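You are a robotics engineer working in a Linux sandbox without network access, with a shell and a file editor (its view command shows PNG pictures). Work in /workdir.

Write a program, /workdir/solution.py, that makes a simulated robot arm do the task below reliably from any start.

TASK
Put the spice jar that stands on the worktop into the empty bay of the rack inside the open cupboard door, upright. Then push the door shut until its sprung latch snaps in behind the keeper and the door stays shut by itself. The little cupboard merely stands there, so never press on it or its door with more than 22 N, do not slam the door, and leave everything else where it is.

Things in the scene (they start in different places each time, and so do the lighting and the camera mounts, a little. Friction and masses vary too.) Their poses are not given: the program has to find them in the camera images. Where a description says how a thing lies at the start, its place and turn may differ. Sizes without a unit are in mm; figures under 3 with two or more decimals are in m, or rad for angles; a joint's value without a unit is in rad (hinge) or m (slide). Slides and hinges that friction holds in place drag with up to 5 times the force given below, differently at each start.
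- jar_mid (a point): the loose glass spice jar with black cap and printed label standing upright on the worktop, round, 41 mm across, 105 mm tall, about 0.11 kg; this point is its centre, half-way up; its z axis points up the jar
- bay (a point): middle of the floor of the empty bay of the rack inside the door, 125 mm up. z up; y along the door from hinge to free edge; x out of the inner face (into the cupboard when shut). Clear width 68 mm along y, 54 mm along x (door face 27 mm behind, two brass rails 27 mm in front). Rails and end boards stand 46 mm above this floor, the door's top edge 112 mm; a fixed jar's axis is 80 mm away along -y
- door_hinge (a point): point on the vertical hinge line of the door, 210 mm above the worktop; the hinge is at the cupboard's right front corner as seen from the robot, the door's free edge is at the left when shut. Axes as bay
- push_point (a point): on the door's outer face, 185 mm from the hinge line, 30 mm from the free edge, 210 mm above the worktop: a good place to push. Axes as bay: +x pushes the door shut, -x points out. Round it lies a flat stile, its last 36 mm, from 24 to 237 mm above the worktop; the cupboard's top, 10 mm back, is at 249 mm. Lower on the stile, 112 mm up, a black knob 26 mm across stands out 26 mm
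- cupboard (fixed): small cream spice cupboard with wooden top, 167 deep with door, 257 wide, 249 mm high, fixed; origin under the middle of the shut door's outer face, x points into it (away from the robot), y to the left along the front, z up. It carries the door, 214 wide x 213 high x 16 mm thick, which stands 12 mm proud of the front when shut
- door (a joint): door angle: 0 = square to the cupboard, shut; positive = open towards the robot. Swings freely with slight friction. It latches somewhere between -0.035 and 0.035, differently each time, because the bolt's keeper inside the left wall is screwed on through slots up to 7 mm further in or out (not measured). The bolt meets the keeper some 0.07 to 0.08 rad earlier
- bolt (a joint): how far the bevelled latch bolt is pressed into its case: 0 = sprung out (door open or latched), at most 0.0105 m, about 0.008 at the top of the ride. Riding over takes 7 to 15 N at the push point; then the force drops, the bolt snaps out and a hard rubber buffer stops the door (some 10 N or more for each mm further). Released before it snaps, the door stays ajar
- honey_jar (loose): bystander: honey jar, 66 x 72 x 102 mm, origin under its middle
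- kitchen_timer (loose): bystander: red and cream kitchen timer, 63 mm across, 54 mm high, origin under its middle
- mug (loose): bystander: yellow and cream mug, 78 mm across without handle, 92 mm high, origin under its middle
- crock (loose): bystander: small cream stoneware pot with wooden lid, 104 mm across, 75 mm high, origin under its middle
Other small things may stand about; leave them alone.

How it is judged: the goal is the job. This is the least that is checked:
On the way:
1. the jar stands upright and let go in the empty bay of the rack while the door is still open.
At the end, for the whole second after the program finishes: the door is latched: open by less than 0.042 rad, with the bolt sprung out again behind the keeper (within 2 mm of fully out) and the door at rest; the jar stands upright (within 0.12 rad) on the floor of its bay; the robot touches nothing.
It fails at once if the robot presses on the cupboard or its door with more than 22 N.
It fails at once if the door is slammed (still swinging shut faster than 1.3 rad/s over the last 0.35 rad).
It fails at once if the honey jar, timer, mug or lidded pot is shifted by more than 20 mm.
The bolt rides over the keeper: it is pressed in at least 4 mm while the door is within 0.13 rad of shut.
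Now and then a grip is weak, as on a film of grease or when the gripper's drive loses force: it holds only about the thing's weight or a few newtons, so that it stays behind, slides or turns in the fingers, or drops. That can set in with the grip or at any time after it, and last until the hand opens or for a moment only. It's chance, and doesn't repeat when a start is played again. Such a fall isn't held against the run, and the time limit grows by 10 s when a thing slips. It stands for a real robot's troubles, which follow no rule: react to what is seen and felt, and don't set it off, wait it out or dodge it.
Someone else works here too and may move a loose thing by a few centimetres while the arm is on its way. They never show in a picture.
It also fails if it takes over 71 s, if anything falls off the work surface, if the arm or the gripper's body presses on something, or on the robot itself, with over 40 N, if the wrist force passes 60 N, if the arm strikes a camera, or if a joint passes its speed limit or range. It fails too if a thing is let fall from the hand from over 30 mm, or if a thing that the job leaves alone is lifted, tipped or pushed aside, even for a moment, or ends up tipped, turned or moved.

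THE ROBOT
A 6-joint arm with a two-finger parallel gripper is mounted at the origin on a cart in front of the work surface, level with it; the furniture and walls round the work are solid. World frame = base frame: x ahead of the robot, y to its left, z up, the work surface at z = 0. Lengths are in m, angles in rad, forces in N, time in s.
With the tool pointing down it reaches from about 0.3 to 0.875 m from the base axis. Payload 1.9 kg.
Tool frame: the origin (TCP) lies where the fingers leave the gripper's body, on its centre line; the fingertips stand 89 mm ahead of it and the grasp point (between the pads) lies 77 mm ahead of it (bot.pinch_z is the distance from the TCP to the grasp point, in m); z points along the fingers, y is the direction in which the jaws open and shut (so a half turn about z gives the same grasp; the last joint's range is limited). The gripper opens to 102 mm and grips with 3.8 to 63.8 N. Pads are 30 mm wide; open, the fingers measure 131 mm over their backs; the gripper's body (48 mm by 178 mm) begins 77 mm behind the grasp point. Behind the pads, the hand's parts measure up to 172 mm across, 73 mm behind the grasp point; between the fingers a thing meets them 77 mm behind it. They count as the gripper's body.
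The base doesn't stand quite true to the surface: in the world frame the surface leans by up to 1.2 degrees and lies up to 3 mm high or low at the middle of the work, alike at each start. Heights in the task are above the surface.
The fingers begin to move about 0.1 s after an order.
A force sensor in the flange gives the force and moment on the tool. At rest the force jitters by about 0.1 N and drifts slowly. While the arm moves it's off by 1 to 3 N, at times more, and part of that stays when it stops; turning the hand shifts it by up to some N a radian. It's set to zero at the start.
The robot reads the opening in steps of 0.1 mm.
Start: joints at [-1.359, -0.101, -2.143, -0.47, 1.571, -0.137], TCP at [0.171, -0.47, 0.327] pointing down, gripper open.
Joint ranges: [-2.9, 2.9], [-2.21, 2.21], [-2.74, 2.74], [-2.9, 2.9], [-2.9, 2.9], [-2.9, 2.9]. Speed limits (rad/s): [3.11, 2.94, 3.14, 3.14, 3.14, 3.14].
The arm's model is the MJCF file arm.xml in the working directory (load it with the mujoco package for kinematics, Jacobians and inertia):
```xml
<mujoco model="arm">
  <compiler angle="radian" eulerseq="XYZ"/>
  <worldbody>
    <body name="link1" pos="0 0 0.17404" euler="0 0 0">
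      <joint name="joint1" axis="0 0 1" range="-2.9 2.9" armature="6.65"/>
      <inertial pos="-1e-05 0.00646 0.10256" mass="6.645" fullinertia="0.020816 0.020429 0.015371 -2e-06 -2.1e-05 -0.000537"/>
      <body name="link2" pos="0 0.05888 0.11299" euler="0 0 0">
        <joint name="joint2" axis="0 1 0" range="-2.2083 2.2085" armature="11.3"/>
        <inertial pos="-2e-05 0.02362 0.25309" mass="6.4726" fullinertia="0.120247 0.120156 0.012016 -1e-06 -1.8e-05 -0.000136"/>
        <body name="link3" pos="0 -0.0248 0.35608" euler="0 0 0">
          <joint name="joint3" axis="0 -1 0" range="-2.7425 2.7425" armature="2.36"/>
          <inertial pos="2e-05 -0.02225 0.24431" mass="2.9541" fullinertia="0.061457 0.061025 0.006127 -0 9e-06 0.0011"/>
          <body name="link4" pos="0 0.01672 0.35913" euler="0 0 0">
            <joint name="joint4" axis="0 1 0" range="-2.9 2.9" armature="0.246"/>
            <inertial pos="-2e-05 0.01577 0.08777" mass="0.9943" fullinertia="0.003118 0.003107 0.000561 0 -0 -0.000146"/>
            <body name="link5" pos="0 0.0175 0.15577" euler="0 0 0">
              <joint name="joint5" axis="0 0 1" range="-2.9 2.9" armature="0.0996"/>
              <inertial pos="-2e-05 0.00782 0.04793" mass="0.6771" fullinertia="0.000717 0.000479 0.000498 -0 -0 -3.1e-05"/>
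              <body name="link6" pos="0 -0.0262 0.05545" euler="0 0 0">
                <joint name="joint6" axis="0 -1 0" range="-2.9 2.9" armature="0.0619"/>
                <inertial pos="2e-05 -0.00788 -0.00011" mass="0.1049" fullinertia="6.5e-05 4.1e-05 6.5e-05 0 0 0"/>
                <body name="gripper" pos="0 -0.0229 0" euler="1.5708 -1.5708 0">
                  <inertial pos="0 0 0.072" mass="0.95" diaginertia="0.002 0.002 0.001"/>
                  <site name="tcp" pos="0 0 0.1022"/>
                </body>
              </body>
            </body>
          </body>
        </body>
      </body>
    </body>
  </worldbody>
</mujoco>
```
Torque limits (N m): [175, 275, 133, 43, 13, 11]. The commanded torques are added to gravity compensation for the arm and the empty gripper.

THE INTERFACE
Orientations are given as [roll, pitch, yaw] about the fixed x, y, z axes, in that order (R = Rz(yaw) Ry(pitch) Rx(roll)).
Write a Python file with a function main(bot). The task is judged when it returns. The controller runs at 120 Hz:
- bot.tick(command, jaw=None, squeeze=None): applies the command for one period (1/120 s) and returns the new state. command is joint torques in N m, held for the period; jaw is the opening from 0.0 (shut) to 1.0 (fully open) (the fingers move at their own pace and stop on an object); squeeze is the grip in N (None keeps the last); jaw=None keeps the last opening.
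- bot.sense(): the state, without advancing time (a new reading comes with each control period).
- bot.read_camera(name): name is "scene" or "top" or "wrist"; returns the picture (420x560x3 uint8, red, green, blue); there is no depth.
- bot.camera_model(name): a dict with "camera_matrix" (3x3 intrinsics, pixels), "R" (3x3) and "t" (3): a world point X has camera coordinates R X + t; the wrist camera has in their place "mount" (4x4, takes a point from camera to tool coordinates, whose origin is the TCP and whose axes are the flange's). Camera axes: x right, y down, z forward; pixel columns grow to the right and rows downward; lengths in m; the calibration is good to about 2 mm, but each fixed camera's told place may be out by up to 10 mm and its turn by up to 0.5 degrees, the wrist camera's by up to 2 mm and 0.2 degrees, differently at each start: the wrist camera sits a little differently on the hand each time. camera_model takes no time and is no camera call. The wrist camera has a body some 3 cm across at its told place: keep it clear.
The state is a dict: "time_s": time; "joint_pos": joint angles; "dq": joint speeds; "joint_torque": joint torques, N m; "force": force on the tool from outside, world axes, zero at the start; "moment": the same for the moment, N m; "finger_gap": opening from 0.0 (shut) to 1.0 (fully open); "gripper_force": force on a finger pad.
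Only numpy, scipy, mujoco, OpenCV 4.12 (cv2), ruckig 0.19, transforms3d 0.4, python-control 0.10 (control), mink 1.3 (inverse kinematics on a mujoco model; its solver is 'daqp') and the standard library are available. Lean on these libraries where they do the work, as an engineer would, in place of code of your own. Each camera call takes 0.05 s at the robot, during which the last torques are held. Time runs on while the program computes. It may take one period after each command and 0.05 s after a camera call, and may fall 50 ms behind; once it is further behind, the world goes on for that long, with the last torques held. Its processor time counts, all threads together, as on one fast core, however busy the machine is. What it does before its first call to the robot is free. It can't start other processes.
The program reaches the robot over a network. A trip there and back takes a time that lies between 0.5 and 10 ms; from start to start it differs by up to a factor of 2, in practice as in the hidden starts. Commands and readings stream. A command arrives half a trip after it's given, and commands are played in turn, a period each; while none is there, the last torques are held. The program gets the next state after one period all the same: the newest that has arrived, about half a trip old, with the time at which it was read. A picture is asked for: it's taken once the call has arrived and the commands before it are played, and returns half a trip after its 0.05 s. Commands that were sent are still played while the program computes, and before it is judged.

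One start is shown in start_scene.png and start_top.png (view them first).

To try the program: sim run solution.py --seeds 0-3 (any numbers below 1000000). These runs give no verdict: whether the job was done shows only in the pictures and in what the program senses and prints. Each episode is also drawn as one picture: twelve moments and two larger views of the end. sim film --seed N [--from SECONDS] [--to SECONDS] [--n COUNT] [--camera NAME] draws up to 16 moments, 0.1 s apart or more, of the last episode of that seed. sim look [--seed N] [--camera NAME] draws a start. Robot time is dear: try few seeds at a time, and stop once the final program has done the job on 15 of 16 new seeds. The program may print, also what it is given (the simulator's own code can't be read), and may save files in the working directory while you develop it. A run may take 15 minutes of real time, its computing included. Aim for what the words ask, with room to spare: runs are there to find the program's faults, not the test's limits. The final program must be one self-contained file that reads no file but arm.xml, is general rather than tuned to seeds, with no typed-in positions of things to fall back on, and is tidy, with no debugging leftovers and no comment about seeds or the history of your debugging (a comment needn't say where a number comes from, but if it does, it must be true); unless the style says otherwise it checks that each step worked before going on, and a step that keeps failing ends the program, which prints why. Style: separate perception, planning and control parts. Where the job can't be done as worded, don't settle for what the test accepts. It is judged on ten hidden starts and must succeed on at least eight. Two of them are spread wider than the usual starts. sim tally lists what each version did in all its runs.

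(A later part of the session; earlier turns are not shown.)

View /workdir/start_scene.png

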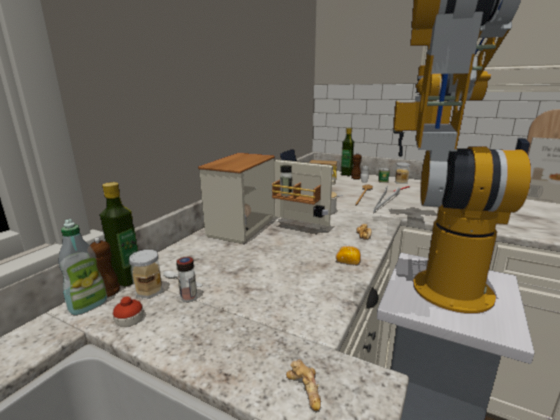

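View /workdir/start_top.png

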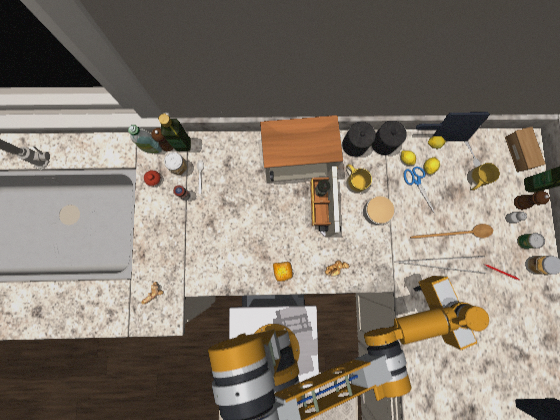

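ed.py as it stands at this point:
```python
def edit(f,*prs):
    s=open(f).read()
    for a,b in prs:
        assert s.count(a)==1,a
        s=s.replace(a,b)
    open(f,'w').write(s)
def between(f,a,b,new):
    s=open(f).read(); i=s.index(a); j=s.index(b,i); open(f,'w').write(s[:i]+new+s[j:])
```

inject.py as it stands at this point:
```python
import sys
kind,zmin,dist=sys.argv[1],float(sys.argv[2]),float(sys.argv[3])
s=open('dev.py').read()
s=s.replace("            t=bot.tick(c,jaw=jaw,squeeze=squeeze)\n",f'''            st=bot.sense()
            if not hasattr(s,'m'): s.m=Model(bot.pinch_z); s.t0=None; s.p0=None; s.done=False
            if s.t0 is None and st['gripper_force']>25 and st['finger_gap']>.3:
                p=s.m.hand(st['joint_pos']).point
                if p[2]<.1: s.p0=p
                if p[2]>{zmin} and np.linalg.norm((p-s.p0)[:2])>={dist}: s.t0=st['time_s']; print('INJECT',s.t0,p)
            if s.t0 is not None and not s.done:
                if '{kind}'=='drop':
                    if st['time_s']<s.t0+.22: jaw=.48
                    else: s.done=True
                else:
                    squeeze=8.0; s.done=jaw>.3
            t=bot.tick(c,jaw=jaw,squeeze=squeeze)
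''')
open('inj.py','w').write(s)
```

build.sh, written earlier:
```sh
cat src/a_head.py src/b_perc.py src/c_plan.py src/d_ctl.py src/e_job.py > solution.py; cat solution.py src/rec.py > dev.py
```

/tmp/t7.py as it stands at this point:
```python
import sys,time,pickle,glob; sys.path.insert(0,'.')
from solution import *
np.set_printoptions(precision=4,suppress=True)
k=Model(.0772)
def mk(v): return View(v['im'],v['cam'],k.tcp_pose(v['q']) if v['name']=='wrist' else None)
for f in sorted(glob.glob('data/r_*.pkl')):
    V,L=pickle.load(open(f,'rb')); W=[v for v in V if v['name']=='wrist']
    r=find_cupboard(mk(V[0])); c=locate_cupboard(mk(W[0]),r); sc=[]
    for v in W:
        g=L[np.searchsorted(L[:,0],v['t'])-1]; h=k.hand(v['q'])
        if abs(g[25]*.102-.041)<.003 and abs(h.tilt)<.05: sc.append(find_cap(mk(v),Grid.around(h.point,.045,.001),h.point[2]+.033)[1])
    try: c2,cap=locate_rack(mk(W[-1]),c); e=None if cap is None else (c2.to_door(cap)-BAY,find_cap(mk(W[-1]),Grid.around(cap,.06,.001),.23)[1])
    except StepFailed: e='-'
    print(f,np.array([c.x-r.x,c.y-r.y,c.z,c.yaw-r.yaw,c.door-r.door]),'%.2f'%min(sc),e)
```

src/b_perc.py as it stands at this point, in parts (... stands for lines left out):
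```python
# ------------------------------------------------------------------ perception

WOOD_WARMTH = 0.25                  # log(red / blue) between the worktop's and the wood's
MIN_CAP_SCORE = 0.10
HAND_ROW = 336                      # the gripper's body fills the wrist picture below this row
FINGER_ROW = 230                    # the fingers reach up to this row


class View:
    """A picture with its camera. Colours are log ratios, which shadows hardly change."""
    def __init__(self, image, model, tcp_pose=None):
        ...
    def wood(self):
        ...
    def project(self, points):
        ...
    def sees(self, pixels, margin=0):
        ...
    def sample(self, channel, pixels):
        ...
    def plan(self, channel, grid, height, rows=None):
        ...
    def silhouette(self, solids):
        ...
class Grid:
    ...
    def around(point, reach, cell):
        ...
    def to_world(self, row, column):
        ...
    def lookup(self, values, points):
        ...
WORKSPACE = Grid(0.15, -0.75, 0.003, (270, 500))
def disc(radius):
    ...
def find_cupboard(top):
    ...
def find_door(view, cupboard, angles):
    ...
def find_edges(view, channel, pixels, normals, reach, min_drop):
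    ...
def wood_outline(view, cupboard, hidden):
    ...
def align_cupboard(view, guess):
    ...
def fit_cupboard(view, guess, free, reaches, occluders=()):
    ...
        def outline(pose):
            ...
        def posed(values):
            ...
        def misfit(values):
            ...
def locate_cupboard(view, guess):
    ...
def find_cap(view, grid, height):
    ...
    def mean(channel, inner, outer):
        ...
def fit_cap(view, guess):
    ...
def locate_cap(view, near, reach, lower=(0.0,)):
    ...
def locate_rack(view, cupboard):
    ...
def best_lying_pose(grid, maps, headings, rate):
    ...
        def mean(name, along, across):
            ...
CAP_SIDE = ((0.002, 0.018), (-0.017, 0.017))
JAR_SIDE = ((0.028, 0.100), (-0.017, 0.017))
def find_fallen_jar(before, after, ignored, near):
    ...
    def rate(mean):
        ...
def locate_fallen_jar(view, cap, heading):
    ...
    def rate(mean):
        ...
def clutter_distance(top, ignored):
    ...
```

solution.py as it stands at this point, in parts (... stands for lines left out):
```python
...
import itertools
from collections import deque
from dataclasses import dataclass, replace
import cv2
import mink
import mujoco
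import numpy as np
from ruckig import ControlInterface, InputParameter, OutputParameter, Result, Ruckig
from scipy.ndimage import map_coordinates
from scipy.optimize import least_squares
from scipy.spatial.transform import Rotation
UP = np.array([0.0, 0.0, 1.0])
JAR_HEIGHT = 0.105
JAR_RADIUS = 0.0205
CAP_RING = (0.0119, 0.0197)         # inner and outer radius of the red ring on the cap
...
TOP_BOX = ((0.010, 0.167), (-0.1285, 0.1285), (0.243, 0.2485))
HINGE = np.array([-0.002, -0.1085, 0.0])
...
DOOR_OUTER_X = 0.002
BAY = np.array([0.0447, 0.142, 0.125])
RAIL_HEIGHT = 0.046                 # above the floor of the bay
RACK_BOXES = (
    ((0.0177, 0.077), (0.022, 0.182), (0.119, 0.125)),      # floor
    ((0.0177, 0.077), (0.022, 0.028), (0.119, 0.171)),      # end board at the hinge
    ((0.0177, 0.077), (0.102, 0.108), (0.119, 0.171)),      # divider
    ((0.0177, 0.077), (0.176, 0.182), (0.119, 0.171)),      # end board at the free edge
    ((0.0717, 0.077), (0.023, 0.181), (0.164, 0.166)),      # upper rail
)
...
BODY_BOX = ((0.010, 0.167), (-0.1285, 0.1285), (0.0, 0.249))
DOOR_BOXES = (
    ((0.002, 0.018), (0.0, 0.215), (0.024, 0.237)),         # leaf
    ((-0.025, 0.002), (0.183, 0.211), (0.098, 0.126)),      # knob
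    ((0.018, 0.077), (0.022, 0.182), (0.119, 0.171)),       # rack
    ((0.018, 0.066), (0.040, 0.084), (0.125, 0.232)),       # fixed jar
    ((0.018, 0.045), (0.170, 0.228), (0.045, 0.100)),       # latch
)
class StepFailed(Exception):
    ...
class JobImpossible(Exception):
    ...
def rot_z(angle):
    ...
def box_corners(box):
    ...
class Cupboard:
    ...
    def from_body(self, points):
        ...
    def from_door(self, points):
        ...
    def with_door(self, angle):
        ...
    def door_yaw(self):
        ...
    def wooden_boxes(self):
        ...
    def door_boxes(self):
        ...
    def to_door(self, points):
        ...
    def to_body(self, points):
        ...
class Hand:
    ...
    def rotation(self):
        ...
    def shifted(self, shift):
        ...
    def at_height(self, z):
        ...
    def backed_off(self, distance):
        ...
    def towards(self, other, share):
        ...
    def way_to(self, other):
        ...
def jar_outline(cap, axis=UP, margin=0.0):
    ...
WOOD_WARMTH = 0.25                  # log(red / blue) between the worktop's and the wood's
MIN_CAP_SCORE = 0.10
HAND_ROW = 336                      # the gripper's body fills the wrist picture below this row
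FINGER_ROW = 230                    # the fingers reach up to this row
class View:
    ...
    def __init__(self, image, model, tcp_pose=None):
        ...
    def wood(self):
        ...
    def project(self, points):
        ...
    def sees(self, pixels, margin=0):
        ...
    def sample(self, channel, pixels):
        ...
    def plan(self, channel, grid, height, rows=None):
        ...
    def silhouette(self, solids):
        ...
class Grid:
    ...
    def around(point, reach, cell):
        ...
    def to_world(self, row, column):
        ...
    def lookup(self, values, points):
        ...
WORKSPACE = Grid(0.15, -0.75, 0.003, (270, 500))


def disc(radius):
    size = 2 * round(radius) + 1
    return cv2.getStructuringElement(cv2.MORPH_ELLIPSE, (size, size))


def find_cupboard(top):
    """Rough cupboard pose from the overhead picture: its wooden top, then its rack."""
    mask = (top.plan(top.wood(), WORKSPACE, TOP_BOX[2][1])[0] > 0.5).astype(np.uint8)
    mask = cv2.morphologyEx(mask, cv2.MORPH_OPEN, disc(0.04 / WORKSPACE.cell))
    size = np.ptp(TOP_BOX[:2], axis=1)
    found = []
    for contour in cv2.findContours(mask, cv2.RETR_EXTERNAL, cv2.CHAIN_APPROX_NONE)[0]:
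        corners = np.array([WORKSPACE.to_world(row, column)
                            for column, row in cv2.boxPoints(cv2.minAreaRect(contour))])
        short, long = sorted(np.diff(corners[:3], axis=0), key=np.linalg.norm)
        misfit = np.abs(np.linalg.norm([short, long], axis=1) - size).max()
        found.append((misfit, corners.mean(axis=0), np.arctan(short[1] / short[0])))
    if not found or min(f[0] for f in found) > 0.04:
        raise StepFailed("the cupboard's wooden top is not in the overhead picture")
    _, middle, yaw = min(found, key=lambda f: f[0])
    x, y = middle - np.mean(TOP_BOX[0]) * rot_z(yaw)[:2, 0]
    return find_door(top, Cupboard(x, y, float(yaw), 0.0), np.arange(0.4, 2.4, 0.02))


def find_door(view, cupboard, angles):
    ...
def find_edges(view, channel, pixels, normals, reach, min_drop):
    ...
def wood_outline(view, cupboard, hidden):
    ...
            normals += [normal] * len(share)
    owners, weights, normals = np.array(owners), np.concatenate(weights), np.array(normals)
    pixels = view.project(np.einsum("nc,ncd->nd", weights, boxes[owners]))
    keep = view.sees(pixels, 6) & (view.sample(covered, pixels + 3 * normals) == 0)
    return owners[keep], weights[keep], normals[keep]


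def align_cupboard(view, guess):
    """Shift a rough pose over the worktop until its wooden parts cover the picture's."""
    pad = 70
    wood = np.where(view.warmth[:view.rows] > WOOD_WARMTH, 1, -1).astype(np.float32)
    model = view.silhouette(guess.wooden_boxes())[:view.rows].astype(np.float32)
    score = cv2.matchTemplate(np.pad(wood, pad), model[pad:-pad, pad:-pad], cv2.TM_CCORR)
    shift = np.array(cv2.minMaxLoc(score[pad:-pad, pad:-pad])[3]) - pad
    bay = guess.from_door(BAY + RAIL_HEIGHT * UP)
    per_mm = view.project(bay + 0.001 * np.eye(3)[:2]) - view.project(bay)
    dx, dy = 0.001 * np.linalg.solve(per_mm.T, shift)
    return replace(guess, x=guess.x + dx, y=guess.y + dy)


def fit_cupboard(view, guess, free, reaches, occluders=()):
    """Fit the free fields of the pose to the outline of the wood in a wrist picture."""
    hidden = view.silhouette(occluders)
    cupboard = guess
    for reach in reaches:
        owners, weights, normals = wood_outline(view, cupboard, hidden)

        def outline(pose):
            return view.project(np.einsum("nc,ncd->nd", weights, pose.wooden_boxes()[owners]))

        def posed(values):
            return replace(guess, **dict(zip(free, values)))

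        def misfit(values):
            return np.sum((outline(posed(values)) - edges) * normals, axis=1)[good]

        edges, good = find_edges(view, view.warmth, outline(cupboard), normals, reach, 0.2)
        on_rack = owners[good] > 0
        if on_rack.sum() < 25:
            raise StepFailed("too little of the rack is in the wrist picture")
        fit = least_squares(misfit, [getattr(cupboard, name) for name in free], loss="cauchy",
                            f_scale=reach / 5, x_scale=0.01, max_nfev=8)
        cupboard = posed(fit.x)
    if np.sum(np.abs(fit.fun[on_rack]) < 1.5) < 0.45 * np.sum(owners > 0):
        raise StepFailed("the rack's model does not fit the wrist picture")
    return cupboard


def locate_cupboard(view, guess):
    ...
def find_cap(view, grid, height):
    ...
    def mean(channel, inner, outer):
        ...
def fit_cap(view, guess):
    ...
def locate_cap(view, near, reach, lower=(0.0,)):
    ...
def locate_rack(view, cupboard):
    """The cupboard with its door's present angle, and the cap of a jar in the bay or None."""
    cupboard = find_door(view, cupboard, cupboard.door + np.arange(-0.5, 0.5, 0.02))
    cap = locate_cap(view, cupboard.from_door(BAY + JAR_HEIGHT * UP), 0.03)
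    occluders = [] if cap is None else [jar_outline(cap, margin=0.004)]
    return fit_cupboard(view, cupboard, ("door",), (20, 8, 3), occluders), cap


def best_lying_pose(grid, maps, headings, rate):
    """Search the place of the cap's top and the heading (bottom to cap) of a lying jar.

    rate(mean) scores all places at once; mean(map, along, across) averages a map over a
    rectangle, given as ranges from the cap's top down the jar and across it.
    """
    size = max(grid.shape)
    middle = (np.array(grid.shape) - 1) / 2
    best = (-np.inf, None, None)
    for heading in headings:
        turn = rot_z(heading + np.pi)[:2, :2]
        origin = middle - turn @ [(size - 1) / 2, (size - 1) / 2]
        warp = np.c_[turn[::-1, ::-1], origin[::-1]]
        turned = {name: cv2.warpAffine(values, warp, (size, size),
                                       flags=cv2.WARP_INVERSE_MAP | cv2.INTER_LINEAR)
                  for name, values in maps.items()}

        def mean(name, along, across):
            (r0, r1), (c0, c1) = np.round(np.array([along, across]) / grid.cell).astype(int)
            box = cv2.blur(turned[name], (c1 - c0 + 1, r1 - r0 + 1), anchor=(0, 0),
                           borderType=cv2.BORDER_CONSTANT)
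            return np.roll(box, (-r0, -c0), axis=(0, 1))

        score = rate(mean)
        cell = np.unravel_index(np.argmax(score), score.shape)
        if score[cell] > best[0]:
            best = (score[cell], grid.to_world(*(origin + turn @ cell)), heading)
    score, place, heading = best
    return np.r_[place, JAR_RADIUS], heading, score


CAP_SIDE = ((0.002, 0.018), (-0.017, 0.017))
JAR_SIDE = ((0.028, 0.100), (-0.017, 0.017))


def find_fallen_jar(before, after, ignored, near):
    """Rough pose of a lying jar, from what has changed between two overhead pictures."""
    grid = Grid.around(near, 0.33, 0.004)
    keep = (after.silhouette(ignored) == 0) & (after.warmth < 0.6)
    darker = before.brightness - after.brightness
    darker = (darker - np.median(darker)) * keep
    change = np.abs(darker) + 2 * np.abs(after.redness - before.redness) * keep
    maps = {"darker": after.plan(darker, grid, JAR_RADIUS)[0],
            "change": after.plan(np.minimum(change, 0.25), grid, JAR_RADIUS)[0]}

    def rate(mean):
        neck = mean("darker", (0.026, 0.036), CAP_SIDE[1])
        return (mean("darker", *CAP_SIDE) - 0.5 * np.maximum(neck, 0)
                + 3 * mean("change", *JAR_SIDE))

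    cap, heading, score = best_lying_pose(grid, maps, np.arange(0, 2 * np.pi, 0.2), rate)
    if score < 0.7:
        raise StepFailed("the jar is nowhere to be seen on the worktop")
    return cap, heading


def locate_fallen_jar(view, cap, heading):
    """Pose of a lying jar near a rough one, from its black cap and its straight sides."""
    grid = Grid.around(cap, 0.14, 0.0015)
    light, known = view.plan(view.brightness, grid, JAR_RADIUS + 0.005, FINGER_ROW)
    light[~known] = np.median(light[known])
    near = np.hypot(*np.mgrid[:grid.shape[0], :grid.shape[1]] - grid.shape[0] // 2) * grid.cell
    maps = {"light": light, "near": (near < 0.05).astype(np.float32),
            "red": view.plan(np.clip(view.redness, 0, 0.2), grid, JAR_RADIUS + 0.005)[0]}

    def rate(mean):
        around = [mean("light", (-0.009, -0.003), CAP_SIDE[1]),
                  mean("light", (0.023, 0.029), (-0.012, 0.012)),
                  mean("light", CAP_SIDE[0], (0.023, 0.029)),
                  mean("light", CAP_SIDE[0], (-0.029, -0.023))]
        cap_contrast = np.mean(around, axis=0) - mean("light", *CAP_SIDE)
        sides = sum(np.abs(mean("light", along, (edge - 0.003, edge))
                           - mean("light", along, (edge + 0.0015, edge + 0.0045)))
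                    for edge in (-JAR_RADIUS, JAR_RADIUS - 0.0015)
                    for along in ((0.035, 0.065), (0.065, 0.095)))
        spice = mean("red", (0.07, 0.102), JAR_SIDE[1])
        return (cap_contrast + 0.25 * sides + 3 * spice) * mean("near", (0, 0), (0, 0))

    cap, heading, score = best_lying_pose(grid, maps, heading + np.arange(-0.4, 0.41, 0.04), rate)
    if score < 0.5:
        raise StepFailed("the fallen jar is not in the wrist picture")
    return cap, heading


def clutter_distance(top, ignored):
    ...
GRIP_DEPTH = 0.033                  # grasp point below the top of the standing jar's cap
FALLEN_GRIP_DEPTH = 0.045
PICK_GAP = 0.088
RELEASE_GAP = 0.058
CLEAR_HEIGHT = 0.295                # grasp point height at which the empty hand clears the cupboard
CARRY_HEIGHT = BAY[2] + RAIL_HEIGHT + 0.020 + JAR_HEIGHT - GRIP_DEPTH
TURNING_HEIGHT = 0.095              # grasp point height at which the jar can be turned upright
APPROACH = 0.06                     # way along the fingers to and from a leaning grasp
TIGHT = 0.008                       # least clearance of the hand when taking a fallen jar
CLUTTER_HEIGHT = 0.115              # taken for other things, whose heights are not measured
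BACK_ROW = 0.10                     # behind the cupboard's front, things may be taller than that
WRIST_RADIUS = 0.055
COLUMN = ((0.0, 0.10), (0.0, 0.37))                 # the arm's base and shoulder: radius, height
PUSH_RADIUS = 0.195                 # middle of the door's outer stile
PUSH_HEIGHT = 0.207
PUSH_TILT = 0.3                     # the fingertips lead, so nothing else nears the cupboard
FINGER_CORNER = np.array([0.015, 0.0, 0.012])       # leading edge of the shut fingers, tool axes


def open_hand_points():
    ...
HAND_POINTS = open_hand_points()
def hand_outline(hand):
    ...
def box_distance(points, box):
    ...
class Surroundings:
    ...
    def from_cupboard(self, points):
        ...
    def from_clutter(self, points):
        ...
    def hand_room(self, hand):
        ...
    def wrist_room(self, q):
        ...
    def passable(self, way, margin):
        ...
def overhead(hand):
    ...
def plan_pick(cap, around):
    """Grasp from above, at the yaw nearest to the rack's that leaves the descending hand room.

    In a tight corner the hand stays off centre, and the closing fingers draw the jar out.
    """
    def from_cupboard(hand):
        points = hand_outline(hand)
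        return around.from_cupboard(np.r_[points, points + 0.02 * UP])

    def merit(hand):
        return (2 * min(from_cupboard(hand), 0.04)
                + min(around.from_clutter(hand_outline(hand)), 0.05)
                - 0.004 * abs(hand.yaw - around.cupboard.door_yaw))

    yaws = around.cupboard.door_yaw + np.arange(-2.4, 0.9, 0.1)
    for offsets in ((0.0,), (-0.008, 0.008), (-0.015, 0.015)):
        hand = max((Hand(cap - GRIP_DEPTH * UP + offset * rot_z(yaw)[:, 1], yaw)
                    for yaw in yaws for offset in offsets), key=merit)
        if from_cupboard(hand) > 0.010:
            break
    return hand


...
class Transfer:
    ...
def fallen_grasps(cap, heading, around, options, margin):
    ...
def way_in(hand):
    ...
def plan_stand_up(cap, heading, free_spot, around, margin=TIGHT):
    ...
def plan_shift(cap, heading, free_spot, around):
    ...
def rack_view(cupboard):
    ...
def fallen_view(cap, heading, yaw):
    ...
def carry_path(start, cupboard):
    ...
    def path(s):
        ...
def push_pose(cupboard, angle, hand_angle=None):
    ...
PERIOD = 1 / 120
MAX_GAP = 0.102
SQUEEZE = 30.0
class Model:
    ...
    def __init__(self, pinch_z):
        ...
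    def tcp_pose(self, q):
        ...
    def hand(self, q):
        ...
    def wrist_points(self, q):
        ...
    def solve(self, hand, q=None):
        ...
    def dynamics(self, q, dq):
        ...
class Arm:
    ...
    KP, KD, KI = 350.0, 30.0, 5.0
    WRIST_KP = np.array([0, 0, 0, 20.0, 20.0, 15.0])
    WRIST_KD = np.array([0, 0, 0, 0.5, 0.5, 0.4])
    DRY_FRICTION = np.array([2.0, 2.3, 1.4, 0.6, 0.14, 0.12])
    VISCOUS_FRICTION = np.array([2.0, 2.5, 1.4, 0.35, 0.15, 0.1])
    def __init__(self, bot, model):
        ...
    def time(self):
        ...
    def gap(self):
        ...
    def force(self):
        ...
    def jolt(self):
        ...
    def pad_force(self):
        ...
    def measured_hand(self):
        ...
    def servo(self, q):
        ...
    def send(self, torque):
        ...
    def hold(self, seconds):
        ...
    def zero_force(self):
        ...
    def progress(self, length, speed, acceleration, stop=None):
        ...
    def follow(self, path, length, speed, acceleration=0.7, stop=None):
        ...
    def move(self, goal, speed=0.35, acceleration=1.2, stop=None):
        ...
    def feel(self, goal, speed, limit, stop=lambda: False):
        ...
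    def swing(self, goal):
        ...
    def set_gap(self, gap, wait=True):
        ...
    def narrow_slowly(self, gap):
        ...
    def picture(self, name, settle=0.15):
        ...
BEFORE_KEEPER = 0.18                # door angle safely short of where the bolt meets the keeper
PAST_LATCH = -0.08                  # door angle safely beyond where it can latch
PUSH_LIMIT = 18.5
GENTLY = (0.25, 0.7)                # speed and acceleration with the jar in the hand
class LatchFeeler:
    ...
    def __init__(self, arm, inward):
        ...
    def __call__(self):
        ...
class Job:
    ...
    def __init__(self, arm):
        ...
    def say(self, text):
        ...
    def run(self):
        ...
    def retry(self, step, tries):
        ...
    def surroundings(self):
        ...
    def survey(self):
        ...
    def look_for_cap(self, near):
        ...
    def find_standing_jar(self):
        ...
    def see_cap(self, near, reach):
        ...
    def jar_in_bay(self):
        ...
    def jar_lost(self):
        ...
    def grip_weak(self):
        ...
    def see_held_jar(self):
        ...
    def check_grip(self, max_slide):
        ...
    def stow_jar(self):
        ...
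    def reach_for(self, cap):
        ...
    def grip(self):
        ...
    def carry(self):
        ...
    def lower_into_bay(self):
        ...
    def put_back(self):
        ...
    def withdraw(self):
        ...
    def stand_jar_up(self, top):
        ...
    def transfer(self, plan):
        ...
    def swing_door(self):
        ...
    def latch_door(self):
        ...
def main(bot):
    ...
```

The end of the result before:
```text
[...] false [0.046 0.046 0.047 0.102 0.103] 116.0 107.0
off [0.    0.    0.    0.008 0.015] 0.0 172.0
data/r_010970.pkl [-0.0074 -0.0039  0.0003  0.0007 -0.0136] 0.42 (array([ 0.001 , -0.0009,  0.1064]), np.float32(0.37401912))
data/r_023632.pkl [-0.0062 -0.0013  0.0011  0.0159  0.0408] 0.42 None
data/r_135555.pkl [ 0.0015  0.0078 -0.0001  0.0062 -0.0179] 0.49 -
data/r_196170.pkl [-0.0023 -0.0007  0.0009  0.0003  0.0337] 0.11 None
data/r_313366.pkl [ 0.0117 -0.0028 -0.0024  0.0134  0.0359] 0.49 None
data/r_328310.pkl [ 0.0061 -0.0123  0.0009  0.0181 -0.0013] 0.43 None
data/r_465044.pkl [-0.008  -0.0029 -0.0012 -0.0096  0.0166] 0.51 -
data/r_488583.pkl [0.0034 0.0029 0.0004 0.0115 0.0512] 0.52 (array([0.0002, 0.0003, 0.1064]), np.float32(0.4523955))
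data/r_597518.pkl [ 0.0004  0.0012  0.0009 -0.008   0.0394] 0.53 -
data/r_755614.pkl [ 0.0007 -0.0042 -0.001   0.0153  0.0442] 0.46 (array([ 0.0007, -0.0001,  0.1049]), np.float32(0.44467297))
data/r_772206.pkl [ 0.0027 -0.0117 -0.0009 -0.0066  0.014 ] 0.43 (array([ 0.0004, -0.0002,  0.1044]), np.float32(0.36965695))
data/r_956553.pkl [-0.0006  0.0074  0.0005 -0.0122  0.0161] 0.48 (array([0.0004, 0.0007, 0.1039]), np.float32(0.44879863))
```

```bash
cd /workdir; sed -i 's/^MIN_CAP_SCORE = 0.10/MIN_CAP_SCORE = 0.115/' src/b_perc.py; sh build.sh; cat > /tmp/t8.py <<'E'
import sys,time,pickle,glob; sys.path.insert(0,'.')
from solution import *
np.set_printoptions(precision=4,suppress=True)
k=Model(.0772); rng=np.random.default_rng(1)
def mk(v): return View(v['im'],v['cam'],k.tcp_pose(v['q']) if v['name']=='wrist' else None)
n=[0,0,0]
for f in sorted(glob.glob('data/r_*.pkl')):
    V,L=pickle.load(open(f,'rb')); v=mk([v for v in V if v['name']=='wrist'][0])
    c=locate_cupboard(v,find_cupboard(mk(V[0])))
    for i in range(15):
        d=rng.uniform(-1,1,4)*[.028,.028,.05,.16]
        try:
            c2=locate_cupboard(v,Cupboard(c.x+d[0],c.y+d[1],c.yaw+d[2],c.door+d[3])); e=np.abs(np.r_[c2.from_door(BAY)-c.from_door(BAY),(c2.yaw-c.yaw)*.2]).max()
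            n[int(e>.001)]+=1
            if e>.001: print('wrong',f,d,e)
        except StepFailed as e: n[2]+=1; print(f,d,e)
print(n)
E
python /tmp/t8.py | tail -20
```

```text
wrong data/r_328310.pkl [-0.0162 -0.0203  0.0484 -0.1591] 0.011705681803684488
data/r_465044.pkl [-0.0065  0.0273 -0.0094 -0.0641] the rack's model does not fit the wrist picture
data/r_465044.pkl [ 0.025   0.0259  0.0146 -0.0708] too little of the rack is in the wrist picture
data/r_465044.pkl [ 0.0275  0.0127  0.0368 -0.1442] the rack's model does not fit the wrist picture
data/r_488583.pkl [ 0.003   0.0239 -0.0498 -0.1081] too little of the rack is in the wrist picture
wrong data/r_488583.pkl [-0.0132  0.012   0.0464  0.0841] 0.00158911859905152
data/r_488583.pkl [ 0.0117  0.0125  0.0305 -0.0732] the rack's model does not fit the wrist picture
wrong data/r_488583.pkl [0.0071 0.017  0.0388 0.1299] 0.02769973688596546
data/r_597518.pkl [ 0.0219 -0.0045 -0.0235 -0.1536] the rack's model does not fit the wrist picture
data/r_597518.pkl [-0.0118  0.0157 -0.048  -0.1072] too little of the rack is in the wrist picture
data/r_597518.pkl [ 0.0217  0.0131 -0.0092 -0.0048] the rack's model does not fit the wrist picture
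data/r_597518.pkl [-0.0016  0.0208 -0.0362 -0.0242] the rack's model does not fit the wrist picture
data/r_597518.pkl [ 0.0261  0.0276 -0.0457  0.1045] too little of the rack is in the wrist picture
wrong data/r_772206.pkl [-0.0147 -0.026   0.027   0.1441] 0.001323750431941917
wrong data/r_772206.pkl [-0.0153 -0.0189 -0.0152 -0.1335] 0.0012582547348720108
wrong data/r_772206.pkl [ 0.0017 -0.0031  0.008   0.1005] 0.00498693149869722
data/r_956553.pkl [ 0.0074  0.0179  0.0433 -0.1081] too little of the rack is in the wrist picture
data/r_956553.pkl [ 0.018   0.0154 -0.0256 -0.0657] too little of the rack is in the wrist picture
data/r_956553.pkl [ 0.0188  0.0243 -0.0054  0.0736] too little of the rack is in the wrist picture
[134, 13, 33]
```

```bash
cd /workdir; python - <<'E'
from ed import *
s=open('src/b_perc.py').read()
i=s.index("def best_lying_pose"); j=s.index("CAP_SIDE =")
fn=s[i:j]; s=s[:i]+s[j:]
k=fn.index('    size = max')
fn='''def best_placement(grid, maps, headings, rate):
    """Search square maps for the place and heading of a pattern: (place, heading, score).

    rate(mean) scores all places at once; mean(name, along, across) averages a map over a
    rectangle, given as ranges from the place against the heading and across it.
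    """
'''+fn[k:]
fn=fn.replace("""    score, place, heading = best
    return np.r_[place, JAR_RADIUS], heading, score
""","""    score, place, heading = best
    return place, heading, score
""")
s=s.replace("def find_cupboard(top):",fn+"def find_cupboard(top):")
open('src/b_perc.py','w').write(s)
edit('src/b_perc.py',
("cap, heading, score = best_lying_pose(grid, maps, np","place, heading, score = best_placement(grid, maps, np"),
("cap, heading, score = best_lying_pose(grid, maps, heading","place, heading, score = best_placement(grid, maps, heading"),
('worktop")\n    return cap, heading','worktop")\n    return np.r_[place, JAR_RADIUS], heading'),
('wrist picture")\n    return cap, heading','wrist picture")\n    return np.r_[place, JAR_RADIUS], heading'),
("CAP_SIDE = (","# Patches of a lying jar: ranges down from the top of its cap, and across.\nCAP_SIDE = ("))
between('src/b_perc.py','def align_cupboard','def fit_cupboard','''def align_cupboard(view, guess):
    """Move a rough pose so that its rack lies on the oblong of wood in the picture."""
    middle = np.r_[np.mean(RACK_BOXES[0][:2], axis=1), BAY[2] + 0.03]
    half_width, half_length = np.ptp(RACK_BOXES[0][:2], axis=1) / 2
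    grid = Grid.around(guess.from_door(middle), 0.17, 0.002)
    along, across = (-half_length, half_length), (-half_width, half_width)

    def rate(mean):
        sides = [mean("wood", along, (x, x + 0.016)) for x in (across[0] - 0.016, across[1])]
        ends = [mean("wood", (y, y + 0.012), across) for y in (along[0] - 0.012, along[1])]
        return mean("wood", along, across) - 0.5 * sum(sides) - 0.15 * sum(ends)

    maps = {"wood": view.plan(view.wood(), grid, middle[2])[0]}
    headings = guess.door_yaw + np.pi / 2 + np.arange(-0.3, 0.31, 0.025)
    place, heading, _ = best_placement(grid, maps, headings, rate)
    turned = guess.with_door(heading - np.pi / 2 - guess.yaw)
    dx, dy = place - turned.from_door(middle)[:2]
    return replace(turned, x=guess.x + dx, y=guess.y + dy)


''')
E
sh build.sh; python /tmp/t8.py | tail; python /tmp/t7.py | cut -c1-70; awk 'length>100' solution.py
```

```text
data/r_597518.pkl [-0.0118  0.0157 -0.048  -0.1072] the rack's model does not fit the wrist picture
data/r_597518.pkl [-0.0106  0.0018 -0.0137  0.1224] the rack's model does not fit the wrist picture
data/r_597518.pkl [ 0.0209 -0.0204  0.0292  0.0561] the rack's model does not fit the wrist picture
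data/r_597518.pkl [-0.0079 -0.0231 -0.013  -0.0554] the rack's model does not fit the wrist picture
data/r_597518.pkl [ 0.0122 -0.0101  0.0194  0.0124] the rack's model does not fit the wrist picture
data/r_597518.pkl [ 0.0217  0.0131 -0.0092 -0.0048] the rack's model does not fit the wrist picture
data/r_597518.pkl [-0.0016  0.0208 -0.0362 -0.0242] the rack's model does not fit the wrist picture
data/r_597518.pkl [ 0.0128 -0.0207 -0.0174  0.1423] the rack's model does not fit the wrist picture
data/r_597518.pkl [ 0.0261  0.0276 -0.0457  0.1045] the rack's model does not fit the wrist picture
[171, 0, 9]
data/r_010970.pkl [-0.0074 -0.0039  0.0003  0.0007 -0.0136] 0.42 (arra
data/r_023632.pkl [-0.0062 -0.0013  0.0011  0.0159  0.0408] 0.42 None
data/r_135555.pkl [ 0.0015  0.0078 -0.0001  0.0062 -0.0179] 0.49 -
data/r_196170.pkl [-0.0023 -0.0007  0.0009  0.0003  0.0337] 0.11 None
data/r_313366.pkl [ 0.0117 -0.0027 -0.0024  0.0135  0.0359] 0.49 None
data/r_328310.pkl [ 0.0061 -0.0123  0.0009  0.0181 -0.0013] 0.43 None
data/r_465044.pkl [-0.008  -0.0029 -0.0012 -0.0096  0.0166] 0.51 -
data/r_488583.pkl [0.0034 0.0029 0.0004 0.0115 0.0511] 0.52 (array([0.
data/r_597518.pkl [ 0.0004  0.0012  0.0009 -0.008   0.0394] 0.53 -
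data/r_755614.pkl [ 0.0007 -0.0042 -0.001   0.0153  0.0442] 0.46 (arra
data/r_772206.pkl [ 0.0027 -0.0117 -0.0009 -0.0066  0.014 ] 0.43 (arra
data/r_956553.pkl [-0.0006  0.0074  0.0005 -0.0122  0.0161] 0.48 (arra
```

```bash
cd /workdir; cat > /tmp/t9.py <<'E'
import sys,time,pickle,glob; sys.path.insert(0,'.')
src=open('solution.py').read().replace("    if np.sum(np.abs(fit.fun[on_rack]) < 1.5)","    global DBG; DBG=(edges,good,outline(cupboard),np.sum(np.abs(fit.fun[on_rack]) < 1.5)/np.sum(owners > 0))\n    if 0 and np.sum(np.abs(fit.fun[on_rack]) < 1.5)")
exec(src)
k=Model(.0772)
def mk(v): return View(v['im'],v['cam'],k.tcp_pose(v['q']) if v['name']=='wrist' else None)
for f in sorted(glob.glob('data/r_*.pkl')):
    V,L=pickle.load(open(f,'rb')); W=[v for v in V if v['name']=='wrist']; v=mk(W[0])
    c=locate_cupboard(v,find_cupboard(mk(V[0]))); r=[DBG[3]]
    if '597518' in f:
        c2=locate_cupboard(v,Cupboard(c.x+.0122,c.y-.0101,c.yaw+.0194,c.door+.0124)); print(c,c2,DBG[3])
        o=[cv2.resize(x,None,fx=2,fy=2) for x in (v.image[:300,:,::-1].copy(),cv2.cvtColor(np.clip(v.warmth[:300]*300,0,255).astype(np.uint8),8))]
        for e,g,p in zip(*DBG[:3]):
            cv2.circle(o[0],tuple((p*2).astype(int).tolist()),1,(255,0,0),-1)
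            if g: cv2.circle(o[0],tuple((e*2).astype(int).tolist()),1,(0,255,0),-1)
        cv2.imwrite('m0.png',np.vstack(o))
    for w in W[1:]:
        h=k.hand(w['q']); d=c.to_door(h.point)-BAY
        if np.hypot(*d[:2])<.006 and h.point[2]>.25:
            cap=locate_cap(mk(w),h.point+.033*UP,.015); fit_cupboard(mk(w),c,('door',),(12,6,3),[jar_outline(cap,margin=.004)]); r.append(DBG[3])
        if w is W[-1] and h.point[2]>.3: locate_rack(mk(w),c); r.append(DBG[3])
    print(f,np.round(r,2))
E
python /tmp/t9.py
```

View /workdir/m0.png

```text
data/r_010970.pkl [0.84 0.72 0.89]
data/r_023632.pkl [0.9]
data/r_135555.pkl [0.94]
data/r_196170.pkl [0.91]
data/r_313366.pkl [0.91]
data/r_328310.pkl [0.93]
data/r_465044.pkl [0.83 0.75]
data/r_488583.pkl [0.9  0.71 0.88]
Cupboard(x=np.float64(0.6137316967934348), y=np.float64(-0.04390425436625346), yaw=np.float64(-0.04723553155003138), door=np.float64(1.459398975568264), z=np.float64(0.0009409268668857751)) Cupboard(x=np.float64(0.5651539419752194), y=np.float64(-0.03669095622030882), yaw=np.float64(-0.08289781264169362), door=np.float64(1.4861298335579014), z=np.float64(0.003891841036797969)) 0.3942857142857143
data/r_597518.pkl [0.9]
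data/r_755614.pkl [0.89 0.75 0.88]
data/r_772206.pkl [0.93 0.75 0.88]
data/r_956553.pkl [0.92 0.75 0.89]
```

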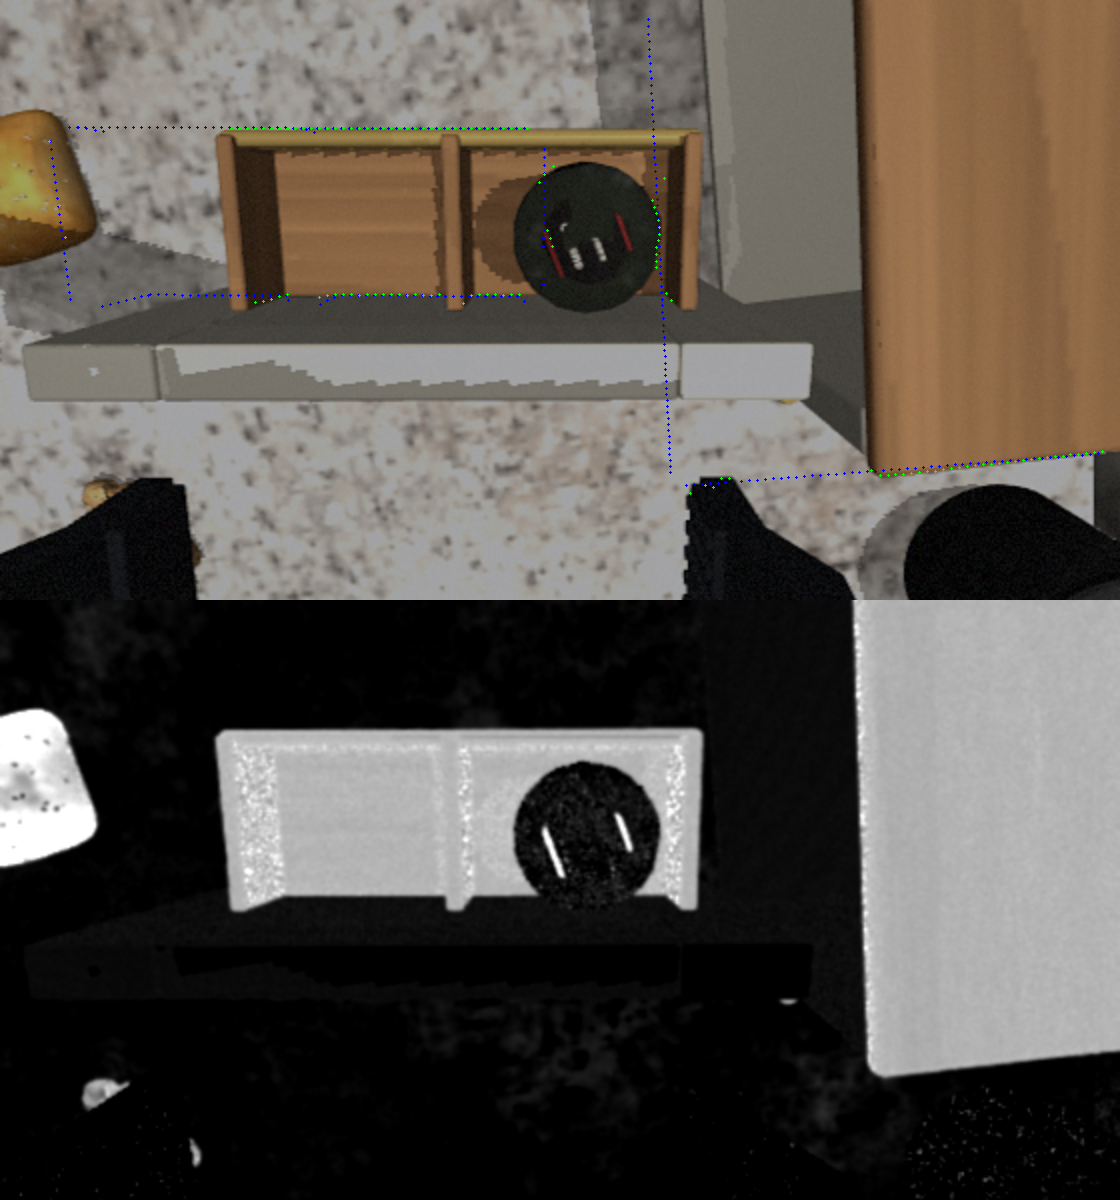

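```bash
cd /workdir; python - <<'E'
from ed import *
edit('src/b_perc.py',("""        return mean("wood", along, across) - 0.5 * sum(sides) - 0.15 * sum(ends)
""","""        fixed_jar = mean("wood", (0.03, 0.05), (-0.01, 0.01))
        return mean("wood", along, across) - 0.5 * sum(sides) - 0.35 * sum(ends) - 0.25 * fixed_jar
"""),("(y, y + 0.012), across) for y in (along[0] - 0.012, along[1])]","(y, y + 0.016), across) for y in (along[0] - 0.016, along[1])]"),
("< 0.45 * np.sum(owners > 0)","< 0.5 * np.sum(owners > 0)"))
E
sh build.sh; sed -i 's/range(15)/range(40)/' /tmp/t8.py; python /tmp/t8.py | tail; awk 'length>100' solution.py; sim run dev.py --seeds 172,177,190,101
```

```text
[480, 0, 0]
seed 172: ran (6.77 s, 0.64 s of it while the program computed)
  peaks (forces smoothed over 0.04 s; joint_speed as a share of its limit): {'wrist_N': 2.54, 'joint_speed': 0.57}; upsets: ['spice_jar was moved 19 mm at 4.3 s']
  printed:
      2.3 s  cupboard at (0.606, 0.076), turned -0.07, door open 1.30
      5.1 s  the jar is not quite where it was; following it
      5.1 s  giving up: the jar stands too close to the cupboard to be gripped
    data/r_499918.pkl
seed 177: ran (31.78 s, 1.14 s of it while the program computed)
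  peaks (forces smoothed over 0.04 s; joint_speed as a share of its limit): {'wrist_N': 9.34, 'joint_speed': 0.57}
  printed:
      2.4 s  cupboard at (0.615, 0.035), turned 0.01, door open 1.30
     17.1 s  cap is [-0.  -0.1  0.7] mm from its place in the bay
     29.7 s  the bolt rode over at 7.9 N; let go, the door stands 0.8 mm out from the buffer
     30.5 s  done: the jar is in the rack and the door is latched
    data/r_044730.pkl
seed 190: ran (33.79 s, 1.19 s of it while the program computed)
  peaks (forces smoothed over 0.04 s; joint_speed as a share of its limit): {'wrist_N': 9.54, 'joint_speed': 0.57}
  printed:
      2.6 s  cupboard at (0.607, -0.063), turned 0.05, door open 1.48
     18.8 s  cap is [ 0.2 -0.3 -1.4] mm from its place in the bay
     31.7 s  the bolt rode over at 8.5 N; let go, the door stands 0.6 mm out from the buffer
     32.5 s  done: the jar is in the rack and the door is latched
    data/r_450394.pkl
seed 101: ran (34.22 s, 1.16 s of it while the program computed)
  peaks (forces smoothed over 0.04 s; joint_speed as a share of its limit): {'wrist_N': 8.75, 'joint_speed': 0.57}
  printed:
      2.8 s  cupboard at (0.538, -0.121), turned 0.03, door open 1.55
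     19.6 s  cap is [ 0.1 -0.1 -0.2] mm from its place in the bay
     32.1 s  the bolt rode over at 8.6 N; let go, the door stands 0.7 mm out from the buffer
     32.9 s  done: the jar is in the rack and the door is latched
    data/r_832638.pkl
seed 101 drawn, picture: /workdir/pics/film_20_101.png
seed 172 drawn, picture: /workdir/pics/film_20_172.png
seed 177 drawn, picture: /workdir/pics/film_20_177.png
seed 190 drawn, picture: /workdir/pics/film_20_190.png
4 run
```

```bash
cd /workdir; cat > /tmp/t10.py <<'E'
import sys,time,pickle,glob; sys.path.insert(0,'.')
from solution import *
np.set_printoptions(precision=4,suppress=True,linewidth=200)
k=Model(.0772)
def mk(v): return View(v['im'],v['cam'],k.tcp_pose(v['q']) if v['name']=='wrist' else None)
V,L=pickle.load(open('data/r_499918.pkl','rb')); c=locate_cupboard(mk(V[1]),find_cupboard(mk(V[0])))
cap0,_=find_cap(mk(V[0]),WORKSPACE,.105); S=Surroundings(c,np.ones(WORKSPACE.shape),k)
for v in V[2:]: cap=locate_cap(mk(v),cap0,.07); print(cap,c.to_body(cap),c.to_door(cap))
def best(cap,depth,offs,tilts=(0,)):
    r=[]
    for yaw in c.door_yaw+np.arange(-3.1,1.5,.1):
        for o in offs:
          for t in tilts:
            p=hand_outline(Hand(cap-depth*UP+o*rot_z(yaw)[:,1],yaw,t)); r.append((S.from_cupboard(np.r_[p,p+.02*UP,p+.05*UP]),yaw-c.door_yaw,o,t))
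    return np.array(max(r))
for d in (.033,.003,-.002):
  for o in (0,.015,.022): print(d,best(cap,d,(o,-o)),best(cap,d,(o,-o),(-.5,-.25,.25,.5)))
cv2.imwrite('m0.png',np.hstack([v['im'][...,::-1] for v in V[2:]]))
E
python /tmp/t10.py
```

View /workdir/m0.png

```text
[0.5355 0.1516 0.1034] [-0.0759  0.0705  0.1036] [0.1533 0.1184 0.1036]
[0.5527 0.1611 0.1049] [-0.0594  0.0812  0.105 ] [0.1679 0.1052 0.105 ]
0.033 [-0. -2.  0.  0.] [ 0.0161  1.1     0.     -0.5   ]
0.033 [ 0.0139  1.4    -0.015   0.    ] [ 0.0204  1.4    -0.015  -0.5   ]
0.033 [ 0.0189  1.4    -0.022   0.    ] [ 0.0263 -1.7     0.022   0.5   ]
0.003 [0.004 1.4   0.    0.   ] [ 0.0171 -2.      0.      0.5   ]
0.003 [ 0.0145  1.4    -0.015   0.    ] [ 0.0214  1.4    -0.015  -0.5   ]
0.003 [ 0.0189  1.4    -0.022   0.    ] [ 0.0271 -1.7     0.022   0.5   ]
-0.002 [0.009 1.4   0.    0.   ] [ 0.0174  1.2     0.     -0.5   ]
-0.002 [ 0.0166  1.4    -0.015   0.    ] [ 0.0229  1.4    -0.015  -0.5   ]
-0.002 [ 0.0189  1.4    -0.022   0.    ] [ 0.0272 -1.7     0.022   0.5   ]
```

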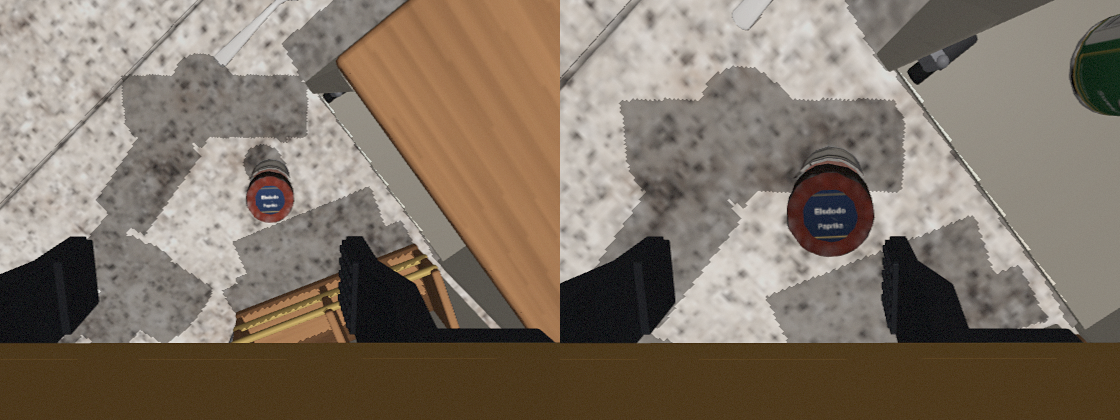

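```bash
cd /workdir; python - <<'E'
from ed import *
edit('src/c_plan.py',("    yaws = around.cupboard.door_yaw + np.arange(-2.4, 0.9, 0.1)\n","""    yaws = around.cupboard.door_yaw + np.arange(-2.4, 1.9, 0.1)
    yaws = yaws[np.abs(yaws - np.arctan2(cap[1], cap[0])) < MAX_TWIST]
"""),("PUSH_RADIUS = 0.195","MAX_TWIST = 2.6                     # hand yaw from the arm's bearing, within the last joint's range\nPUSH_RADIUS = 0.195"))
E
sh build.sh; awk 'length>100' solution.py; sim run dev.py --seeds 172; python inject.py drop .25 .15; sim run inj.py --seeds 15
```

```text
seed 172: ran (38.46 s, 1.2 s of it while the program computed)
  peaks (forces smoothed over 0.04 s; joint_speed as a share of its limit): {'wrist_N': 9.52, 'joint_speed': 0.65}; upsets: ['spice_jar was moved 19 mm at 5.6 s']
  printed:
      2.2 s  cupboard at (0.606, 0.076), turned -0.07, door open 1.30
      6.4 s  the jar is not quite where it was; following it
     24.0 s  cap is [-0.5 -1.2  0.9] mm from its place in the bay
     36.4 s  the bolt rode over at 8.3 N; let go, the door stands 0.9 mm out from the buffer
     37.2 s  done: the jar is in the rack and the door is latched
    data/r_499918.pkl
seed 172 drawn, picture: /workdir/pics/film_21_172.png
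1 run
seed 15: ran (55.81 s, 1.66 s of it while the program computed)
  peaks (forces smoothed over 0.04 s; joint_speed as a share of its limit): {'wrist_N': 9.31, 'joint_speed': 0.62}
  printed:
      2.4 s  cupboard at (0.617, -0.029), turned -0.17, door open 1.39
    INJECT 10.6917 [0.48435711 0.09734288 0.26421515]
     11.2 s  the jar is not in the hand
     13.3 s  the jar is not yet standing in its bay; trying again
     16.5 s  the jar lies at (0.492, 0.132)
     40.9 s  cap is [ 0.3 -0.7  1.1] mm from its place in the bay
     53.7 s  the bolt rode over at 7.8 N; let go, the door stands 0.8 mm out from the buffer
     54.5 s  done: the jar is in the rack and the door is latched
    data/r_135352.pkl
seed 15 drawn, picture: /workdir/pics/film_22_15.png
1 run
```

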